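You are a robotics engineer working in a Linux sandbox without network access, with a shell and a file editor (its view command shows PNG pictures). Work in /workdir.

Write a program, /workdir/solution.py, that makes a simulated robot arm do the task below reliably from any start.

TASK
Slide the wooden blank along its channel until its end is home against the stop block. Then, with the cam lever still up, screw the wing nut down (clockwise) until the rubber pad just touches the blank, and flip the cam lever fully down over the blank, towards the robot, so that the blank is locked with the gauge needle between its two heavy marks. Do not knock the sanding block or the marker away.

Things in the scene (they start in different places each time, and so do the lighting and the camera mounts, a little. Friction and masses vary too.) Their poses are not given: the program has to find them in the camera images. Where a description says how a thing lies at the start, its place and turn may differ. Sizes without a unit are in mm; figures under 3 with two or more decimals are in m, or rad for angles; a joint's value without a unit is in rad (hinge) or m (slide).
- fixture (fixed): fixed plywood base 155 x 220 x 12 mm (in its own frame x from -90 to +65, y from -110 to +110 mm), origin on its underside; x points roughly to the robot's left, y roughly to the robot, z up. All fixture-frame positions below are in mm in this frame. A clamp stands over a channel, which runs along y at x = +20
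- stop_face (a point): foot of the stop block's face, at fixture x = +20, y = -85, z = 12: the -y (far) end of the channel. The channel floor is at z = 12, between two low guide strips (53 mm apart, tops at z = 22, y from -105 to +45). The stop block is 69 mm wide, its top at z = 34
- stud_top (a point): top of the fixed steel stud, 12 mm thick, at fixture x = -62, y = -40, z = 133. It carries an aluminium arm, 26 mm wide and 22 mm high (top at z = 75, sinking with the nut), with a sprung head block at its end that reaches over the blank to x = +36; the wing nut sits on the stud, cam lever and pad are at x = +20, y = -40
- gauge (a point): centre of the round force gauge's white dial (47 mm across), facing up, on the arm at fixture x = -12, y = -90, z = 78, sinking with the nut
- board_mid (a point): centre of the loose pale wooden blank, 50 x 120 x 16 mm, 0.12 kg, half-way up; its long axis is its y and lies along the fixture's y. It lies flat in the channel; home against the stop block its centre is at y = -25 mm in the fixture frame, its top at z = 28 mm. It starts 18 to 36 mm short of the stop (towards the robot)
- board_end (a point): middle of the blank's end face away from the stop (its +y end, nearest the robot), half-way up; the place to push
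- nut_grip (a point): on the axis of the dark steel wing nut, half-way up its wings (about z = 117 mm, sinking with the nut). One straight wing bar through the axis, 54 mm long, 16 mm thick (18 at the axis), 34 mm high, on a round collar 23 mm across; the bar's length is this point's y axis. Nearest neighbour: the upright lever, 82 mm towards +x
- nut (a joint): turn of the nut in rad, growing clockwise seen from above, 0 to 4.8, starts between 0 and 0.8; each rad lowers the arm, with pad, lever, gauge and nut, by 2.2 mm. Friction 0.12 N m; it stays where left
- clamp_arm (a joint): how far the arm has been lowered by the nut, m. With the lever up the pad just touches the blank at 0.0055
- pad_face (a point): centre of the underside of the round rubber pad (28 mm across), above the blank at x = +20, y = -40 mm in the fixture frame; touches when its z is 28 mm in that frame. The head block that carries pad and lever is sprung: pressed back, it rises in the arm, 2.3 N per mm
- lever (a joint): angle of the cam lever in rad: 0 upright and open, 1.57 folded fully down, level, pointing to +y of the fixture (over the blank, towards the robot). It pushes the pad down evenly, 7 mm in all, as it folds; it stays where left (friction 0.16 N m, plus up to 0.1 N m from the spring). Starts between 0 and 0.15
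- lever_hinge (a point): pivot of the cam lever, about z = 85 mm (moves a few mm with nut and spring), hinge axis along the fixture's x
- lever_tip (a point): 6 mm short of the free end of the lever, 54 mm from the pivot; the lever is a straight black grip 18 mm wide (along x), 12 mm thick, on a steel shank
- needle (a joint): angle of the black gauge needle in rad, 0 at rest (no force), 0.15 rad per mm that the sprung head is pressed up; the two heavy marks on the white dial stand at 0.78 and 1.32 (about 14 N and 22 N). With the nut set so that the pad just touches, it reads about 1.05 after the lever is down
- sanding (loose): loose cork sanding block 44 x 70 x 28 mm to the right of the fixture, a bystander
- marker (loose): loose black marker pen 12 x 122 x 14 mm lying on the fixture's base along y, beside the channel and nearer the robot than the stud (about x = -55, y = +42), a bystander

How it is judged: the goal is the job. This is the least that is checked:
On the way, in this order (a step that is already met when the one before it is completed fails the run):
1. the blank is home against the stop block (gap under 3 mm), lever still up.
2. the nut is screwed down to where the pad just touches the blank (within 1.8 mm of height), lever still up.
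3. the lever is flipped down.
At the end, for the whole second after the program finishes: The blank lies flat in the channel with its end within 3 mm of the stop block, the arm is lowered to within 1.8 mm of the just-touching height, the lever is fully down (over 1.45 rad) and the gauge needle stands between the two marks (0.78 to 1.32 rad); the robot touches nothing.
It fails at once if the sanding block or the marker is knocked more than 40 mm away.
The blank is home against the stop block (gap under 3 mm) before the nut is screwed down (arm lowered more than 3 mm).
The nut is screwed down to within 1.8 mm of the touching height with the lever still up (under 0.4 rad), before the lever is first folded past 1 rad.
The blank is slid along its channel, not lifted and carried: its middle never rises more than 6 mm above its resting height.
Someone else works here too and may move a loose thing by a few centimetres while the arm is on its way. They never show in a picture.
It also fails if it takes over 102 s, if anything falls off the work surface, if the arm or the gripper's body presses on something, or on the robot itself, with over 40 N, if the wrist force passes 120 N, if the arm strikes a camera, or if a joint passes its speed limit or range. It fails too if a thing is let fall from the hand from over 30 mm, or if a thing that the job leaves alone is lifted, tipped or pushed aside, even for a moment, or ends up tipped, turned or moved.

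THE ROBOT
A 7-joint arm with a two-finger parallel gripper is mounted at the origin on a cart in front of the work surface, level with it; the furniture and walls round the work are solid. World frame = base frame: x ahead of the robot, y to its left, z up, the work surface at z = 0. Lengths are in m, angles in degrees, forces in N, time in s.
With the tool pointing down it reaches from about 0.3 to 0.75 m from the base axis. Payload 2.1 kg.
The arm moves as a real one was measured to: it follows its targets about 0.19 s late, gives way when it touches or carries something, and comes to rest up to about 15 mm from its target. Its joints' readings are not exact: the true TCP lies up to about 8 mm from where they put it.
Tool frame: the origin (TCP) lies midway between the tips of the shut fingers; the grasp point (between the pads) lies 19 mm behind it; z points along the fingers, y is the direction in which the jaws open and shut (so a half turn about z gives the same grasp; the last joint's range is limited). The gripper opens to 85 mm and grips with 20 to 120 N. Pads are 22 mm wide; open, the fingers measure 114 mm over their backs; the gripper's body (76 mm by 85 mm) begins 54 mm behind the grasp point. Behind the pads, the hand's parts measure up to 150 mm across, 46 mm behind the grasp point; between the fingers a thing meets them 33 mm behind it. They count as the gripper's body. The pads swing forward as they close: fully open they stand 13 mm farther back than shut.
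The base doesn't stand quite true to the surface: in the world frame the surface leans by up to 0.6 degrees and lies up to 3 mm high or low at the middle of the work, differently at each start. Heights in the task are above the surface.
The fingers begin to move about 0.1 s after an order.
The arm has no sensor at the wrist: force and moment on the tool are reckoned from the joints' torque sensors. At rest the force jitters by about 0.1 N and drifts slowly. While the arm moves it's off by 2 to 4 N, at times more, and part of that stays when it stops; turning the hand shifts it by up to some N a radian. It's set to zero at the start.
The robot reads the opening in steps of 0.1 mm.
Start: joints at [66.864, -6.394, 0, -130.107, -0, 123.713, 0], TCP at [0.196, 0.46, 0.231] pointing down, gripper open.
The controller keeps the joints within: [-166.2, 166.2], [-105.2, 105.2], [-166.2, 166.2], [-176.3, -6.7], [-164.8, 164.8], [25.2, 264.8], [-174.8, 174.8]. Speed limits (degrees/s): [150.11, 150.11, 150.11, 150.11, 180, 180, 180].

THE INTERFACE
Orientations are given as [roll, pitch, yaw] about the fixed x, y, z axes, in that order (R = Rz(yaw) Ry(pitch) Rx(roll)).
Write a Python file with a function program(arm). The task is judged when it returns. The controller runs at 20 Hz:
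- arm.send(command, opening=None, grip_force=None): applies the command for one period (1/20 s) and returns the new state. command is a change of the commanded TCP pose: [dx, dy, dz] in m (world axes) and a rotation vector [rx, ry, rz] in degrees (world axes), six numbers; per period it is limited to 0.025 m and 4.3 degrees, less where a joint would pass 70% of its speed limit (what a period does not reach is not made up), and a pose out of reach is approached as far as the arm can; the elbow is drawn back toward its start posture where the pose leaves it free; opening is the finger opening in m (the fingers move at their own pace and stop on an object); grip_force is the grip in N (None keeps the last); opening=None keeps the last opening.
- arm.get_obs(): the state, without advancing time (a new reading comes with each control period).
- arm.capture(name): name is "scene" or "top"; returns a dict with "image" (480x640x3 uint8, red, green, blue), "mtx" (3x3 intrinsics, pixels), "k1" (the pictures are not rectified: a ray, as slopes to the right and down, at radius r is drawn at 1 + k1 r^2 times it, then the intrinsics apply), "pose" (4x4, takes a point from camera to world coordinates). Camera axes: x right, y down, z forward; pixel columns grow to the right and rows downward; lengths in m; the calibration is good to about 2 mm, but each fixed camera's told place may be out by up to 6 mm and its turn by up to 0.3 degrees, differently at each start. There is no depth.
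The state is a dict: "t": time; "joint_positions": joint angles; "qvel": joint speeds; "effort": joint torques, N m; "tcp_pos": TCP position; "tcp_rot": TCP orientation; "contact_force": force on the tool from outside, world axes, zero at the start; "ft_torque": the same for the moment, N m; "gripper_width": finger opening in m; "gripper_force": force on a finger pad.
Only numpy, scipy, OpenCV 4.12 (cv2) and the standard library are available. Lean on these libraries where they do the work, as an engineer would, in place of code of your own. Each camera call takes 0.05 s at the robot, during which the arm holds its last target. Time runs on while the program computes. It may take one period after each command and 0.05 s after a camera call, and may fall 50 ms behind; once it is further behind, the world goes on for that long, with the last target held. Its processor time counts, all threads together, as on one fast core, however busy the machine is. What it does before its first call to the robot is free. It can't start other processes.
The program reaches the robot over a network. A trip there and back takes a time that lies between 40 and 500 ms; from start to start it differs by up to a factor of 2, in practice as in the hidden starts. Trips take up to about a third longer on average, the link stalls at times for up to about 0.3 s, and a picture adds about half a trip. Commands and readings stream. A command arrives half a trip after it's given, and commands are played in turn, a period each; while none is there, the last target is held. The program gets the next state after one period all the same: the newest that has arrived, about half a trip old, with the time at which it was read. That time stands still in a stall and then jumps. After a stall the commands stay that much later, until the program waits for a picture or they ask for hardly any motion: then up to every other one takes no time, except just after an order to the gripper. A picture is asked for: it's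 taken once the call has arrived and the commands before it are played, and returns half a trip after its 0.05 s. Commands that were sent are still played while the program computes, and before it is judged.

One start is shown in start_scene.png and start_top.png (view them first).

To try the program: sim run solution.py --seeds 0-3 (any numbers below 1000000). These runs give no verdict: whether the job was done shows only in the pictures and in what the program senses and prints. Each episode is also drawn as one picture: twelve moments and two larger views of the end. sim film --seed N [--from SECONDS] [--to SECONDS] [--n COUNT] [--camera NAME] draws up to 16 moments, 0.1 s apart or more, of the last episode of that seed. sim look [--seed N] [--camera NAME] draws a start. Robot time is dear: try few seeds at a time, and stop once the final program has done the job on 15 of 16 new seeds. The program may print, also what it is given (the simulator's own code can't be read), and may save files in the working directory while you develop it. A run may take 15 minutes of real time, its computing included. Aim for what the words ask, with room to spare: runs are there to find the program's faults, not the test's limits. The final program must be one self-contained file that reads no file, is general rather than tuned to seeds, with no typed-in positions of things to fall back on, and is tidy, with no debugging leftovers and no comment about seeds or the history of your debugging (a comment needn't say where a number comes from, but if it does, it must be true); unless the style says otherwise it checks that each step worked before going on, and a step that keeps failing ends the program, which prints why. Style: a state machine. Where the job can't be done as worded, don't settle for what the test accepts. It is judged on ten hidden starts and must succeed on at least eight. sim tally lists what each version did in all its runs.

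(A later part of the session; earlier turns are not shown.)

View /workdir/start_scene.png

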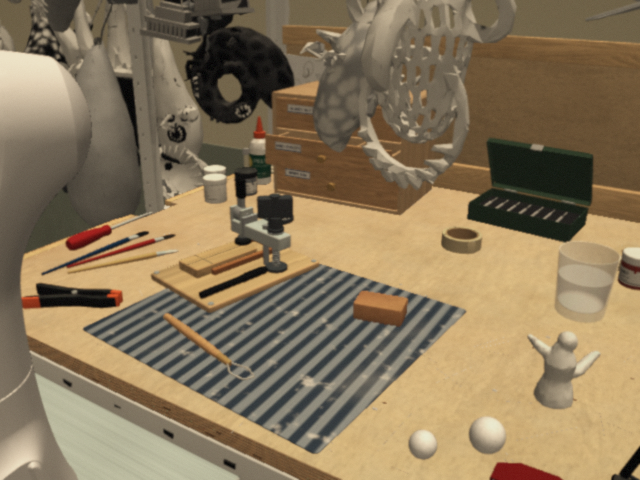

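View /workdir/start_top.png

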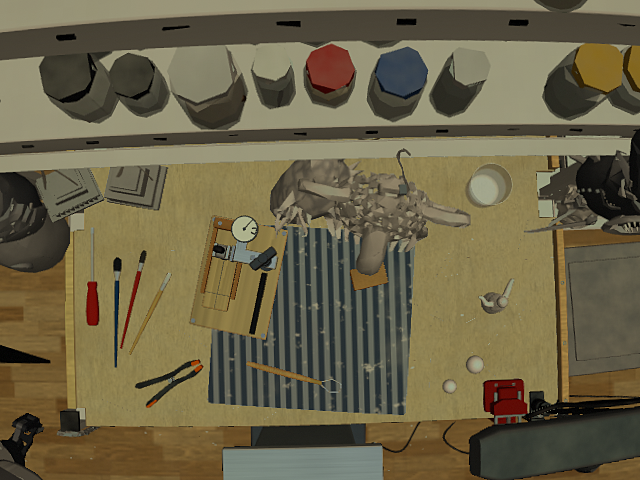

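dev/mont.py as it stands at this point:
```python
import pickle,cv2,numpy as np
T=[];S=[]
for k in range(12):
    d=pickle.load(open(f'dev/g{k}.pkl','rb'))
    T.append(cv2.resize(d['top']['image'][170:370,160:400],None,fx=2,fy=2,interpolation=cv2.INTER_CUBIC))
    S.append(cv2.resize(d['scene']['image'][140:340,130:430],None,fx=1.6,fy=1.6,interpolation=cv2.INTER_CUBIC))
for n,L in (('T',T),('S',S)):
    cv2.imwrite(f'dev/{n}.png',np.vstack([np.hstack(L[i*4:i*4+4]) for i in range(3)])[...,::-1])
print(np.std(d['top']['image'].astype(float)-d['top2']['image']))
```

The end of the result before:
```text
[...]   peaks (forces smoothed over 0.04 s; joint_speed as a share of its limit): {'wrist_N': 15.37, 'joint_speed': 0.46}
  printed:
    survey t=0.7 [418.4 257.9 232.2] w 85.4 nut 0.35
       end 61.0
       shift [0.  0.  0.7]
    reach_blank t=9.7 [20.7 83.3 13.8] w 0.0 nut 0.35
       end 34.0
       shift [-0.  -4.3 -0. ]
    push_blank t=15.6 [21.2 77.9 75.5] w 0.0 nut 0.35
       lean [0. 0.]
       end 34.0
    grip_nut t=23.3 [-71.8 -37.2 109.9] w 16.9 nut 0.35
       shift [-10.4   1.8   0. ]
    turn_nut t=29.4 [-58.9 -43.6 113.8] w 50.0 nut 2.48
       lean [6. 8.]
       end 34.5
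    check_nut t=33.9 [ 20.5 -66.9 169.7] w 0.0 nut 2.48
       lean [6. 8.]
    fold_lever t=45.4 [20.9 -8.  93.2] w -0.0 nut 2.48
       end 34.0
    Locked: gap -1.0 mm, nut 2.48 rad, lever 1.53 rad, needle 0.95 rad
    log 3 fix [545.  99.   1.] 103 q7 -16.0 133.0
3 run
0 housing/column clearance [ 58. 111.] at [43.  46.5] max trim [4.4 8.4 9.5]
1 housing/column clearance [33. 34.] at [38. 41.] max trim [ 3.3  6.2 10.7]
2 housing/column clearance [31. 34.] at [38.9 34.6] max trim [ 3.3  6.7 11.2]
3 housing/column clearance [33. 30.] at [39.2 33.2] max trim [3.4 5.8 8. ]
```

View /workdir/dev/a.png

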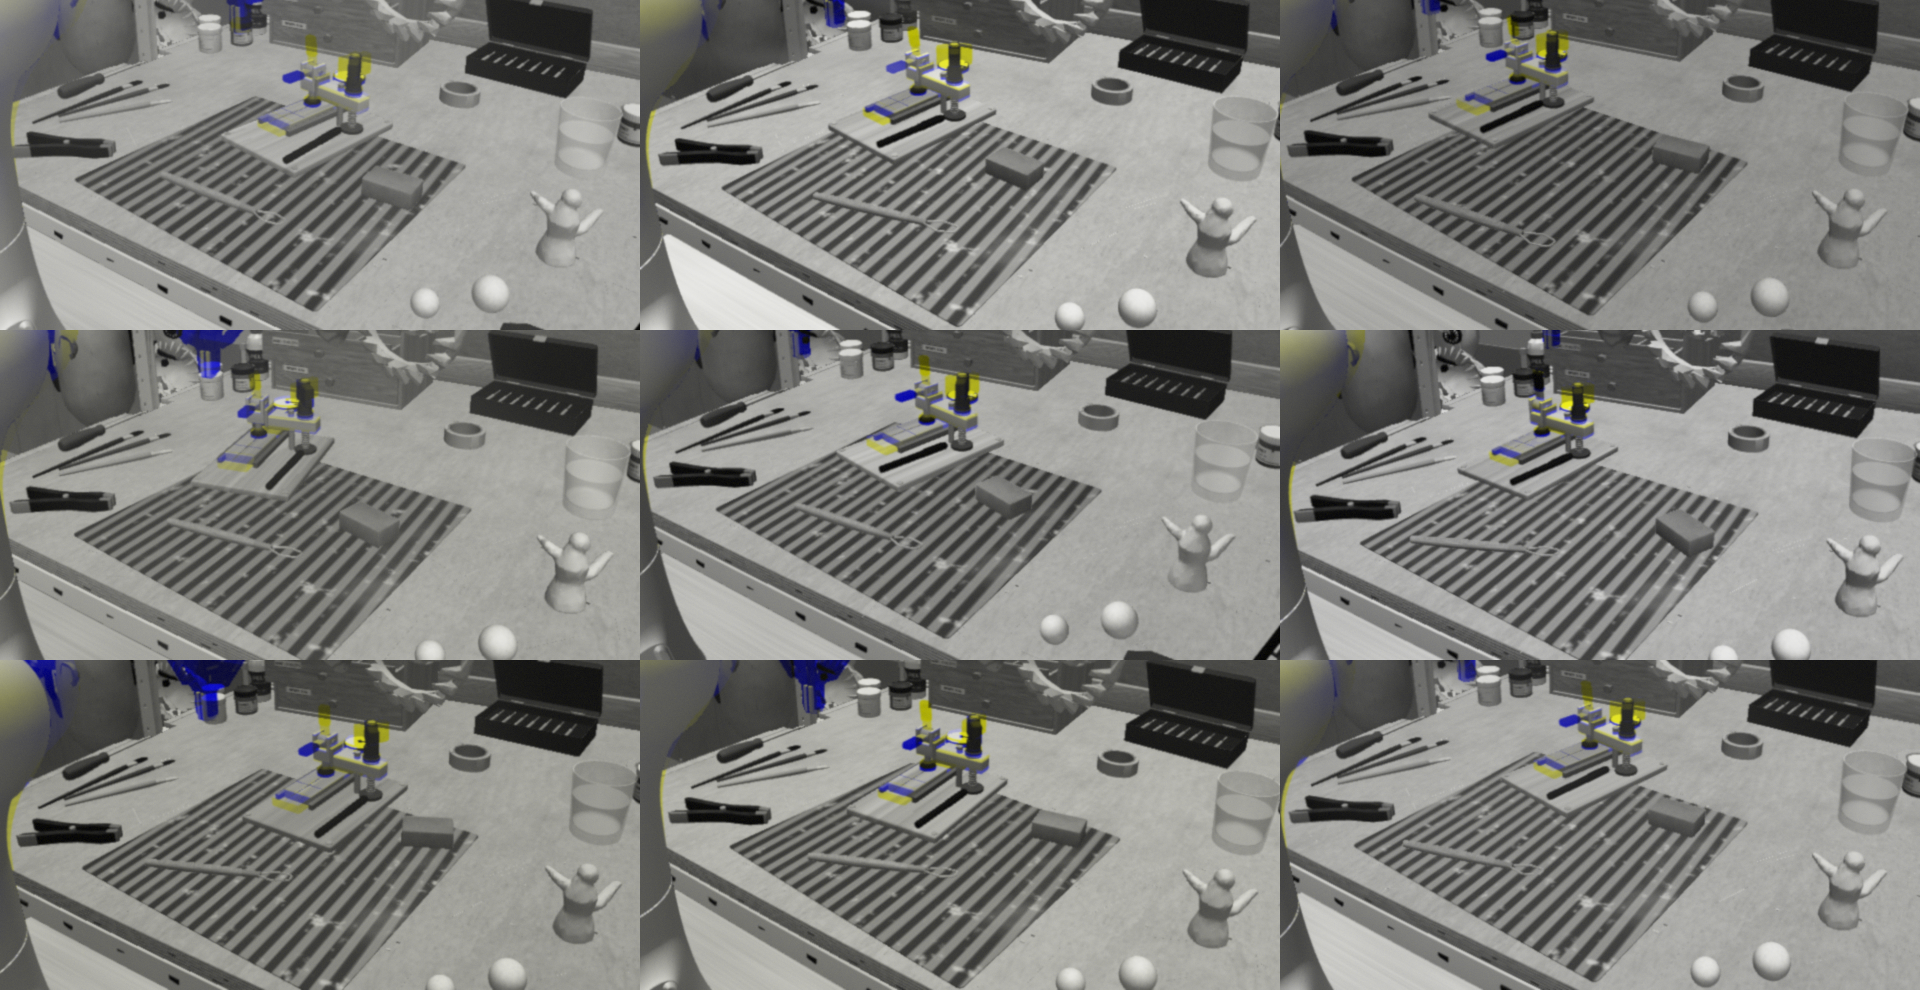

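```bash
cd /workdir; md5sum solution.py; sim run solution.py --seeds 100-107
```

```text
3fc8e62602b1ad54517c25700f88d2d8  solution.py
seed 100: ran (45.67 s, 0.61 s of it while the program computed)
  peaks (forces smoothed over 0.04 s; joint_speed as a share of its limit): {'wrist_N': 17.73, 'joint_speed': 0.48}
  printed:
    Locked: gap -1.5 mm, nut 2.47 rad, lever 1.59 rad, needle hidden from the camera
seed 101: ran (49.26 s, 0.59 s of it while the program computed)
  peaks (forces smoothed over 0.04 s; joint_speed as a share of its limit): {'wrist_N': 16.05, 'joint_speed': 0.45}
  printed:
    Locked: gap -0.5 mm, nut 2.47 rad, lever 1.50 rad, needle 0.99 rad
seed 102: ran (48.07 s, 0.5 s of it while the program computed)
  peaks (forces smoothed over 0.04 s; joint_speed as a share of its limit): {'wrist_N': 16.32, 'joint_speed': 0.49}
  printed:
    Locked: gap -1.0 mm, nut 2.47 rad, lever 1.56 rad, needle 0.90 rad
seed 103: ran (52.88 s, 0.62 s of it while the program computed)
  peaks (forces smoothed over 0.04 s; joint_speed as a share of its limit): {'wrist_N': 16.17, 'joint_speed': 0.41}
  printed:
    Locked: gap -1.0 mm, nut 2.48 rad, lever 1.50 rad, needle hidden from the camera
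seed 104: ran (45.93 s, 0.24 s of it while the program computed)
  peaks (forces smoothed over 0.04 s; joint_speed as a share of its limit): {'wrist_N': 15.22, 'joint_speed': 0.47}
  printed:
    Locked: gap -0.5 mm, nut 2.48 rad, lever 1.56 rad, needle 0.97 rad
seed 105: ran (50.69 s, 0.54 s of it while the program computed)
  peaks (forces smoothed over 0.04 s; joint_speed as a share of its limit): {'wrist_N': 16.28, 'joint_speed': 0.44}
  printed:
    Locked: gap -1.5 mm, nut 2.47 rad, lever 1.53 rad, needle 0.95 rad
seed 106: ran (47.32 s, 0.33 s of it while the program computed)
  peaks (forces smoothed over 0.04 s; joint_speed as a share of its limit): {'wrist_N': 17.2, 'joint_speed': 0.41}
  printed:
    Locked: gap 2.0 mm, nut 2.47 rad, lever 1.53 rad, needle hidden from the camera
seed 107: ran (46.23 s, 0.67 s of it while the program computed)
  peaks (forces smoothed over 0.04 s; joint_speed as a share of its limit): {'wrist_N': 16.7, 'joint_speed': 0.41}
  printed:
    Locked: gap -0.5 mm, nut 2.47 rad, lever 1.53 rad, needle 0.98 rad
seed 100 drawn, picture: /workdir/pics/film_40_100.png
seed 101 drawn, picture: /workdir/pics/film_40_101.png
seed 102 drawn, picture: /workdir/pics/film_40_102.png
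seed 103 drawn, picture: /workdir/pics/film_40_103.png
seed 104 drawn, picture: /workdir/pics/film_40_104.png
seed 105 drawn, picture: /workdir/pics/film_40_105.png
seed 106 drawn, picture: /workdir/pics/film_40_106.png
seed 107 drawn, picture: /workdir/pics/film_40_107.png
8 run
```

```bash
cd /workdir; sim run solution.py --seeds 108-115 | grep -v drawn; python3 - <<'E'
import cv2,glob,numpy as np
T=[];S=[]
for s in range(100,116):
    im=cv2.imread(glob.glob(f'pics/film_*_{s}.png')[0])
    for L,c in ((T,im[800:975,175:375]),(S,im[820:995,780:980])):
        c=cv2.resize(c,None,fx=2.4,fy=2.4,interpolation=cv2.INTER_CUBIC);cv2.putText(c,str(s),(5,25),0,.8,(0,0,255),2);L.append(c)
for n,L in (('T',T),('S',S)): cv2.imwrite(f'dev/{n}.png',np.vstack([np.hstack(L[i:i+4]) for i in range(0,16,4)]))
E
```

View /workdir/dev/T.png

View /workdir/dev/S.png

```text
seed 108: ran (52.36 s, 0.28 s of it while the program computed)
  peaks (forces smoothed over 0.04 s; joint_speed as a share of its limit): {'wrist_N': 14.31, 'joint_speed': 0.42}
  printed:
    Locked: gap -1.0 mm, nut 2.48 rad, lever 1.53 rad, needle 1.00 rad
seed 109: ran (50.4 s, 0.54 s of it while the program computed)
  peaks (forces smoothed over 0.04 s; joint_speed as a share of its limit): {'wrist_N': 17.33, 'joint_speed': 0.45}
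  printed:
    Locked: gap -1.5 mm, nut 2.47 rad, lever 1.56 rad, needle 0.96 rad
seed 110: ran (47.43 s, 0.27 s of it while the program computed)
  peaks (forces smoothed over 0.04 s; joint_speed as a share of its limit): {'wrist_N': 14.51, 'joint_speed': 0.44}
  printed:
    Locked: gap -2.0 mm, nut 2.47 rad, lever 1.56 rad, needle 0.94 rad
seed 111: ran (45.28 s, 0.6 s of it while the program computed)
  peaks (forces smoothed over 0.04 s; joint_speed as a share of its limit): {'wrist_N': 14.13, 'joint_speed': 0.41}
  printed:
    Locked: gap 1.0 mm, nut 2.47 rad, lever 1.50 rad, needle hidden from the camera
seed 112: ran (48.18 s, 0.26 s of it while the program computed)
  peaks (forces smoothed over 0.04 s; joint_speed as a share of its limit): {'wrist_N': 16.68, 'joint_speed': 0.48}
  printed:
    Locked: gap -1.0 mm, nut 2.47 rad, lever 1.56 rad, needle 0.99 rad
seed 113: ran (45.71 s, 0.42 s of it while the program computed)
  peaks (forces smoothed over 0.04 s; joint_speed as a share of its limit): {'wrist_N': 14.71, 'joint_speed': 0.41}
  printed:
    Locked: gap -1.0 mm, nut 2.47 rad, lever 1.53 rad, needle hidden from the camera
seed 114: ran (46.57 s, 0.55 s of it while the program computed)
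  peaks (forces smoothed over 0.04 s; joint_speed as a share of its limit): {'wrist_N': 15.55, 'joint_speed': 0.4}
  printed:
    Locked: gap -0.5 mm, nut 2.47 rad, lever 1.50 rad, needle hidden from the camera
seed 115: ran (46.08 s, 0.6 s of it while the program computed)
  peaks (forces smoothed over 0.04 s; joint_speed as a share of its limit): {'wrist_N': 14.95, 'joint_speed': 0.41}
  printed:
    Locked: gap -1.0 mm, nut 2.47 rad, lever 1.50 rad, needle hidden from the camera
8 run
```

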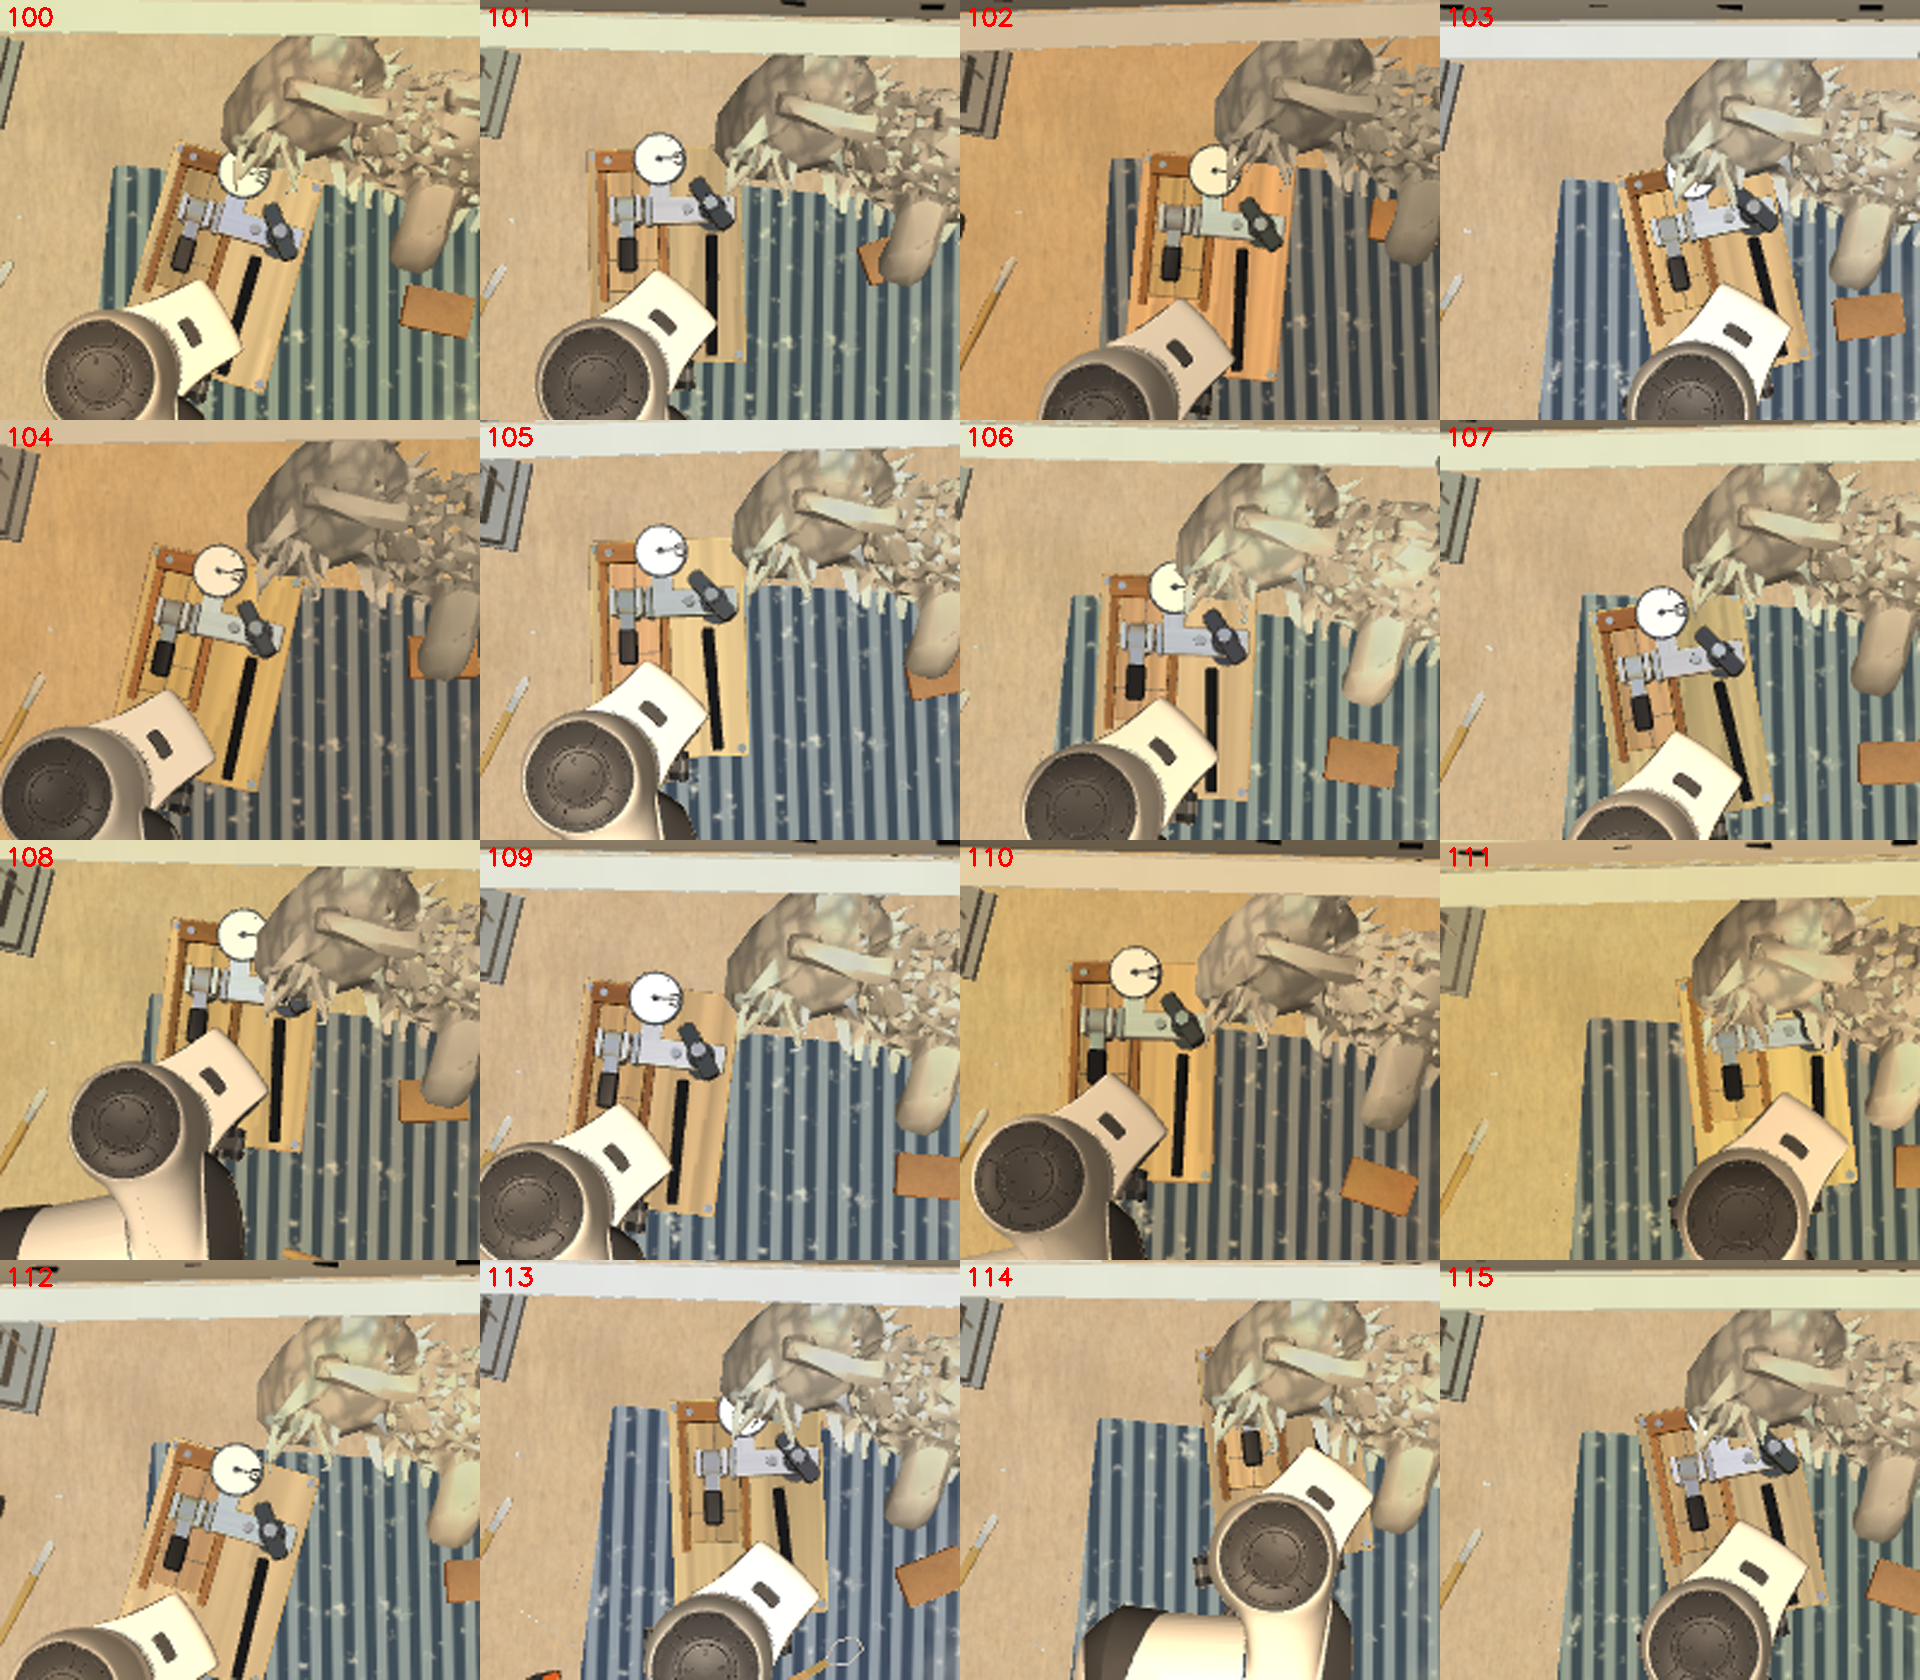

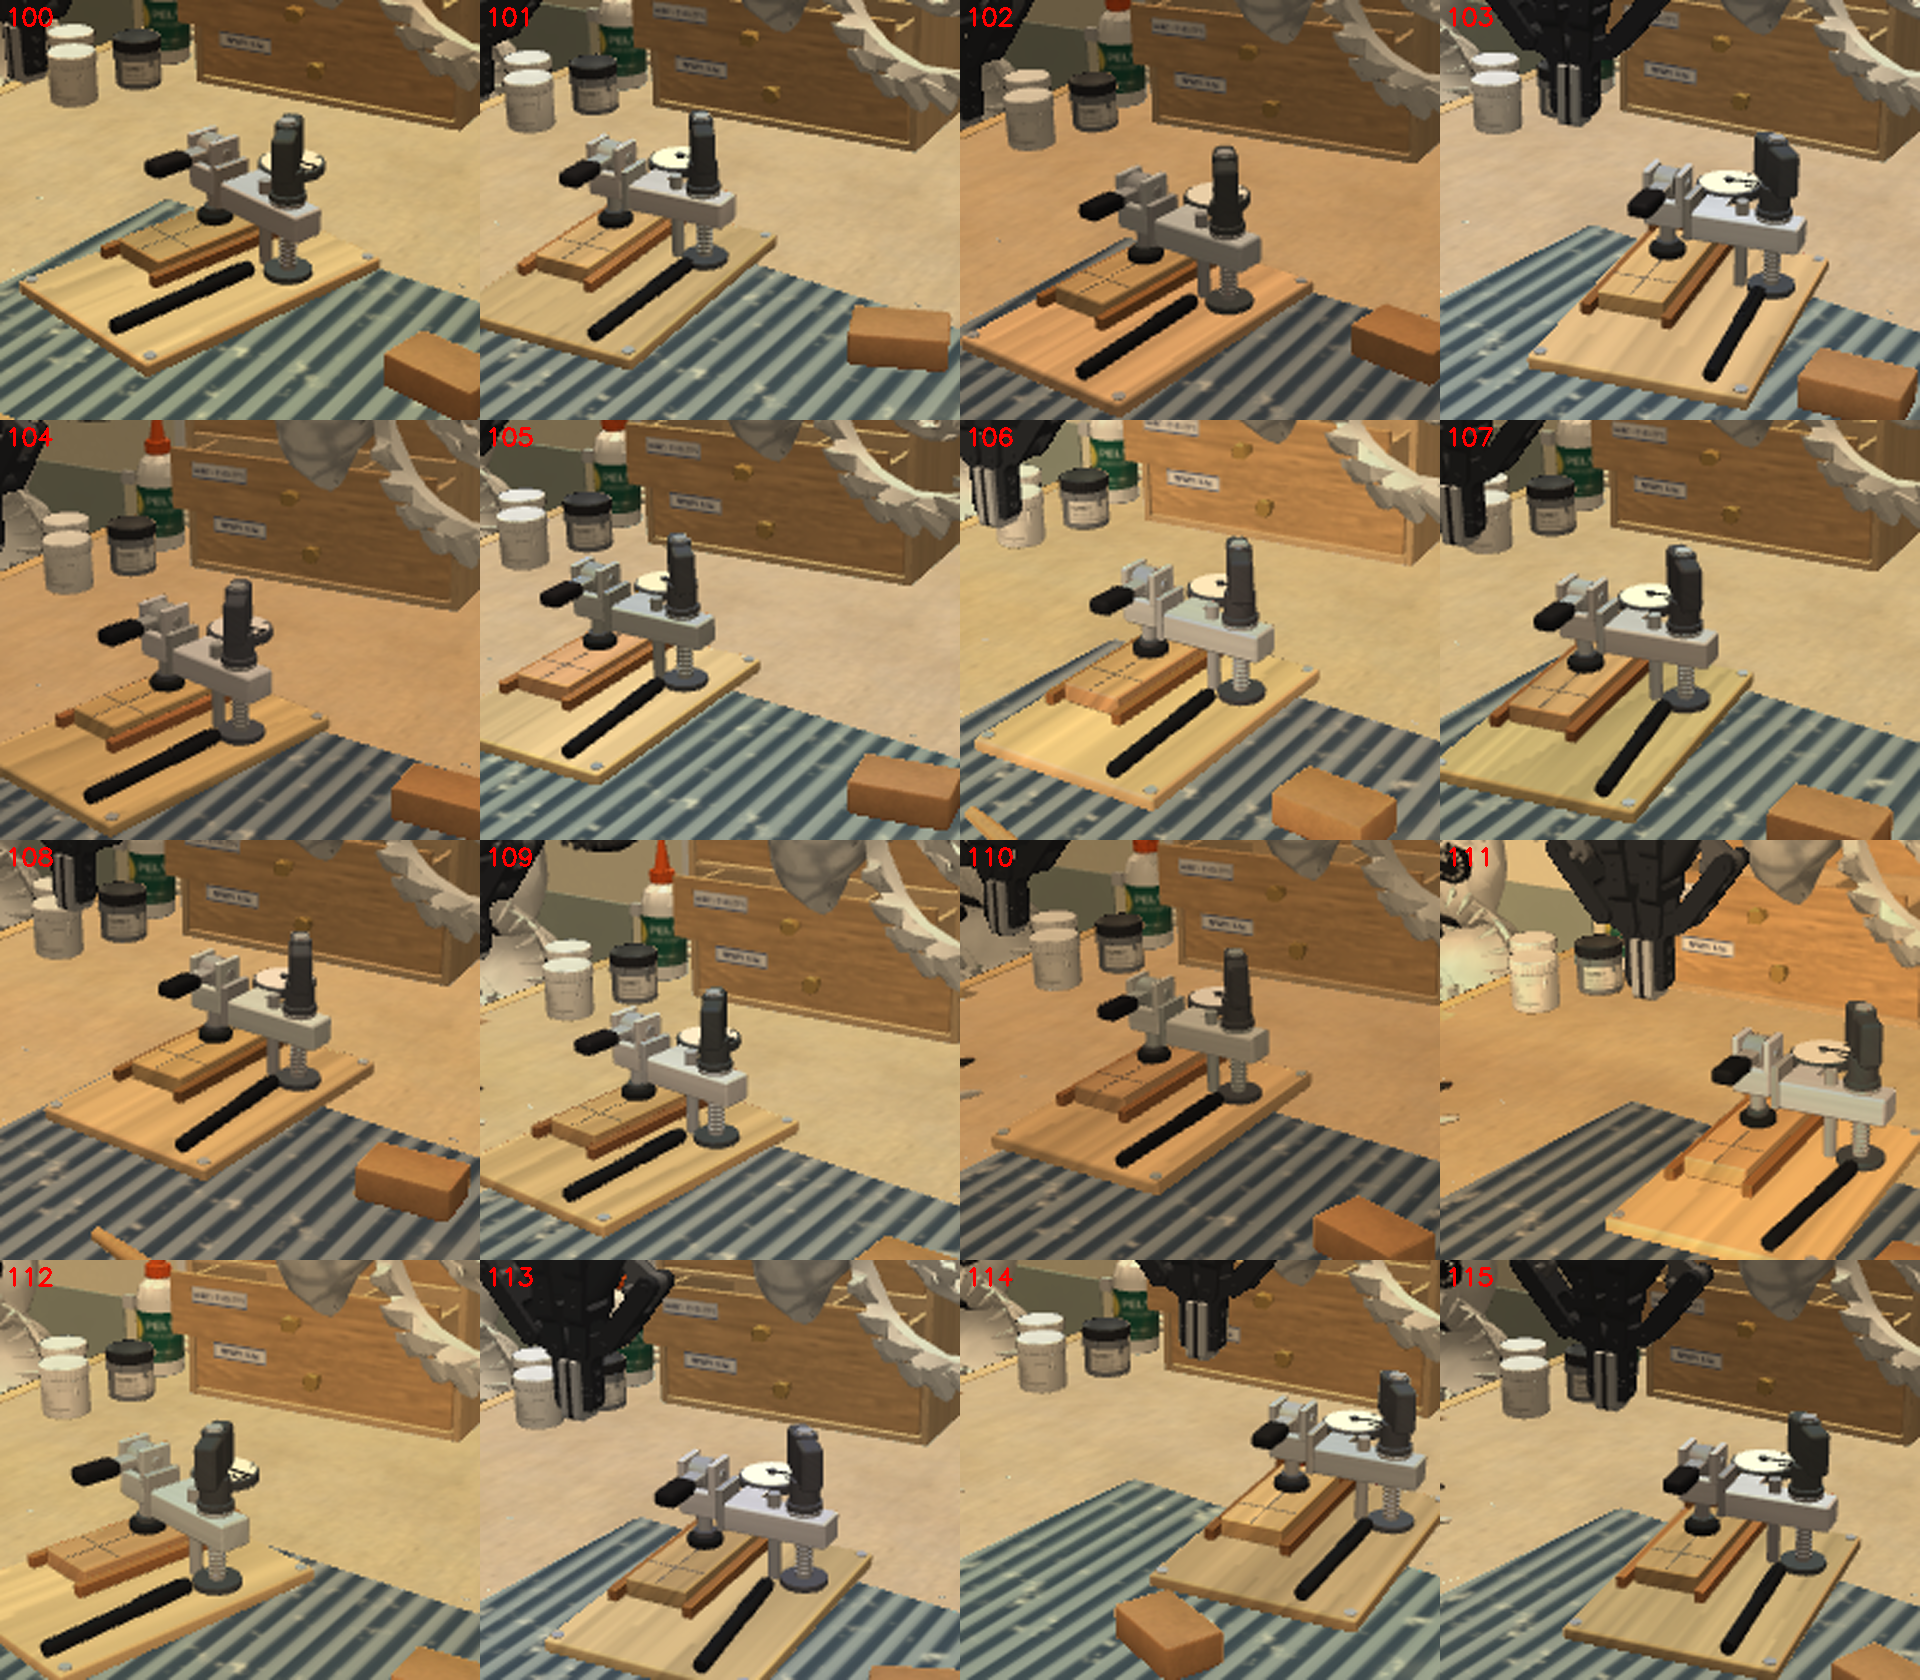

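View /workdir/pics/film_41_114.png

```bash
cd /workdir; ls pics | grep _114; python3 - <<'E'
import cv2,glob,numpy as np
T=[]
for s in range(100,116):
    im=cv2.imread(glob.glob(f'pics/film_*_{s}.png')[0],0);a,b=im[60:225,:300],im[510:675,900:]
    c=cv2.resize(np.dstack([a,b,b]),None,fx=1.6,fy=1.6,interpolation=cv2.INTER_CUBIC);cv2.putText(c,str(s),(5,25),0,.8,(0,0,255),2);T.append(c)
cv2.imwrite('dev/a.png',np.vstack([np.hstack(T[i:i+4]) for i in range(0,16,4)]))
E
md5sum solution.py; sim tally; sed -n 1,8p solution.py; grep -n -i "seed\|debug\|pickle\|open(" solution.py
```

View /workdir/dev/a.png

```text
The path /workdir/pics/film_41_114.png does not exist. Please provide a valid path.
```

```text
film_48_114.png
3fc8e62602b1ad54517c25700f88d2d8  solution.py
version 1, dev/grab.py: 2 runs, on seeds 0-1; peak wrist force 0 N, highest fall 0 mm, largest shift of a thing to be left alone 0 mm
version 2, dev/grab.py: 12 runs, on seeds 0-11; peak wrist force 0 N, highest fall 0 mm, largest shift of a thing to be left alone 0 mm
version 3, dev/e1.py: 1 runs, on seeds 0; peak wrist force 1 N, highest fall 0 mm, largest shift of a thing to be left alone 0 mm
version 4, dev/run.py: 1 runs, on seeds 8; peak wrist force 20 N, highest fall 1 mm, largest shift of a thing to be left alone 0 mm
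version 5, dev/run.py: 8 runs, on seeds 0-7; peak wrist force 20 N, highest fall 0 mm, largest shift of a thing to be left alone 0 mm
version 6, dev/run.py: 2 runs, on seeds 5,11; peak wrist force 23 N, highest fall 0 mm, largest shift of a thing to be left alone 0 mm
version 7, dev/run.py: 1 runs, on seeds 5; peak wrist force 19 N, highest fall 0 mm, largest shift of a thing to be left alone 0 mm
version 8, dev/force.py: 1 runs, on seeds 9; peak wrist force 22 N, highest fall 0 mm, largest shift of a thing to be left alone 0 mm
version 9, dev/run.py: 4 runs, on seeds 10,12-14; peak wrist force 17 N, highest fall 0 mm, largest shift of a thing to be left alone 0 mm
version 10, solution.py as it stands: 16 runs, on seeds 100-115; peak wrist force 18 N, highest fall 0 mm, largest shift of a thing to be left alone 0 mm
"""Slide the blank home, set the wing nut, and lock the cam lever.

The fixture is found by fitting a box model to both cameras. Its pose in the arm's own
readings is then sharpened by touch: height from the base, length from the stop, and
the stud's axis from turning the nut. Where the wrist would reach the ornaments that hang
at the robot's left, the hand leans away from them. Job is the state machine.
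"""
from collections import Counter, deque
```

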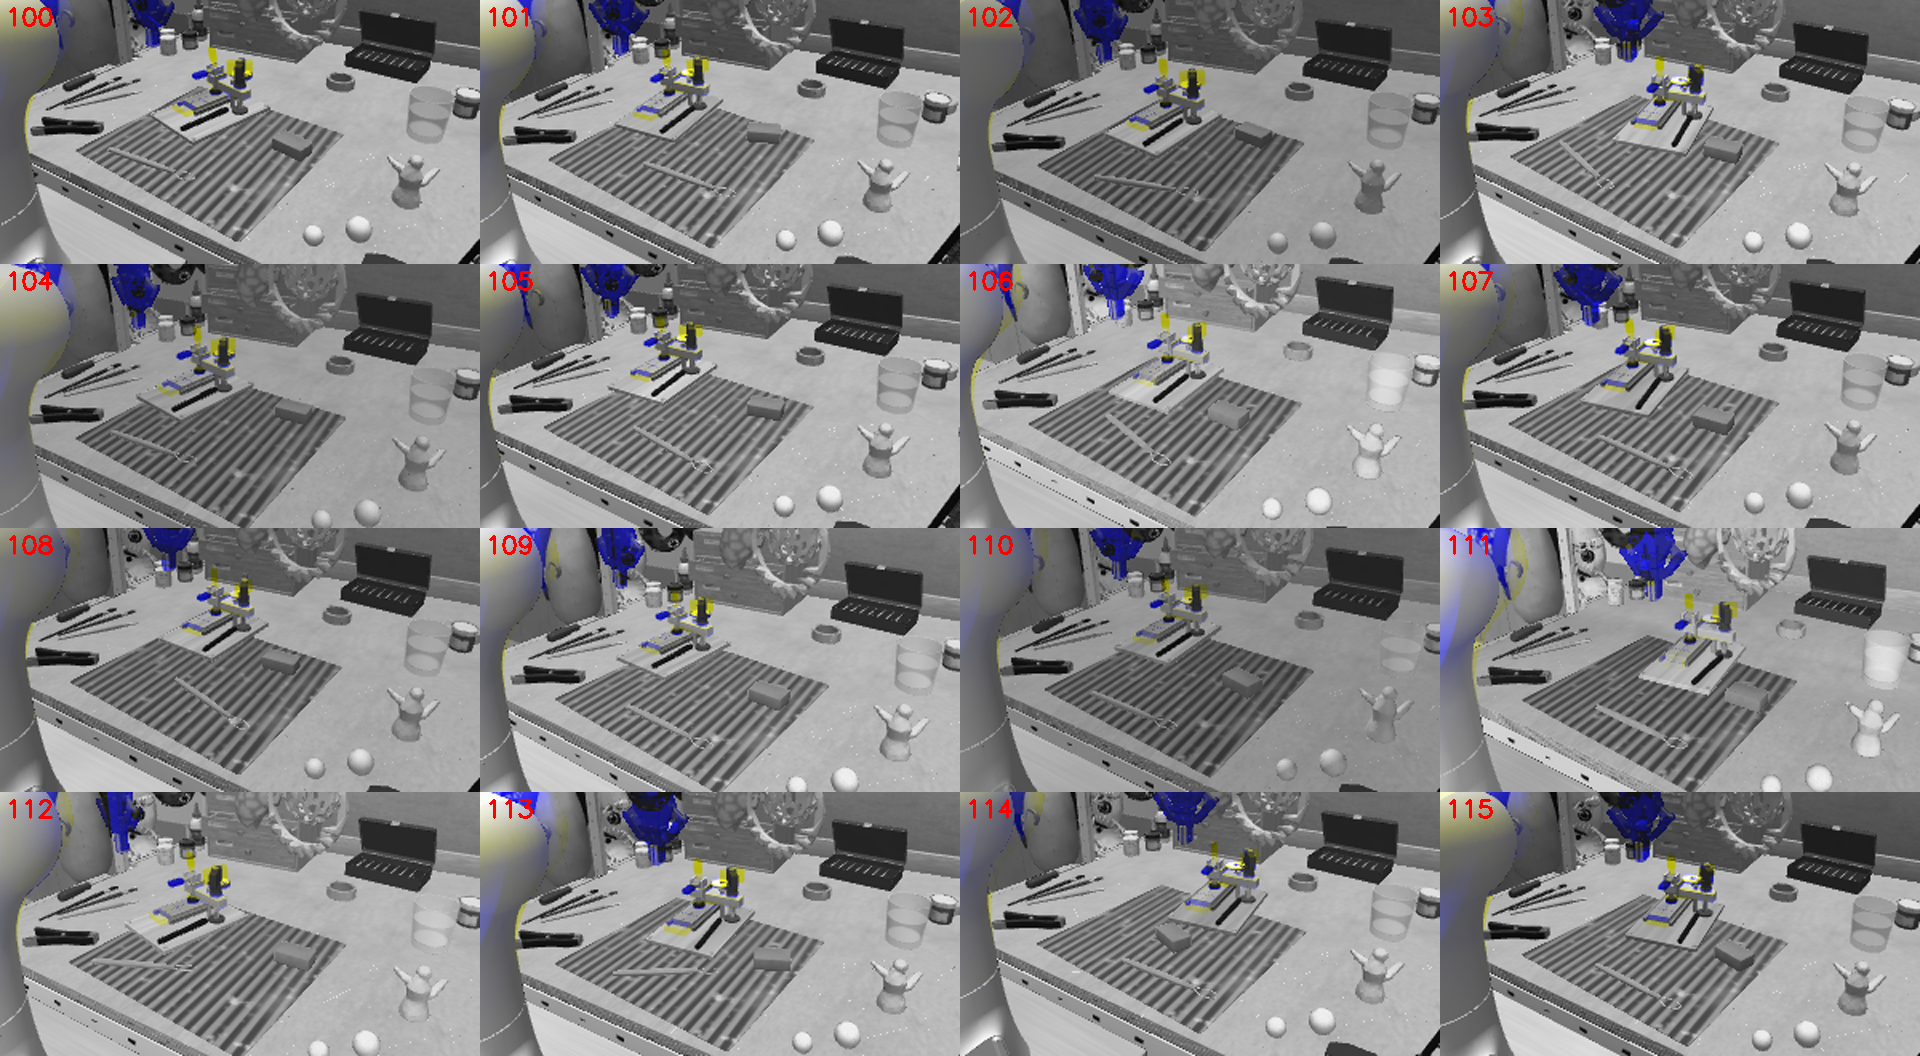

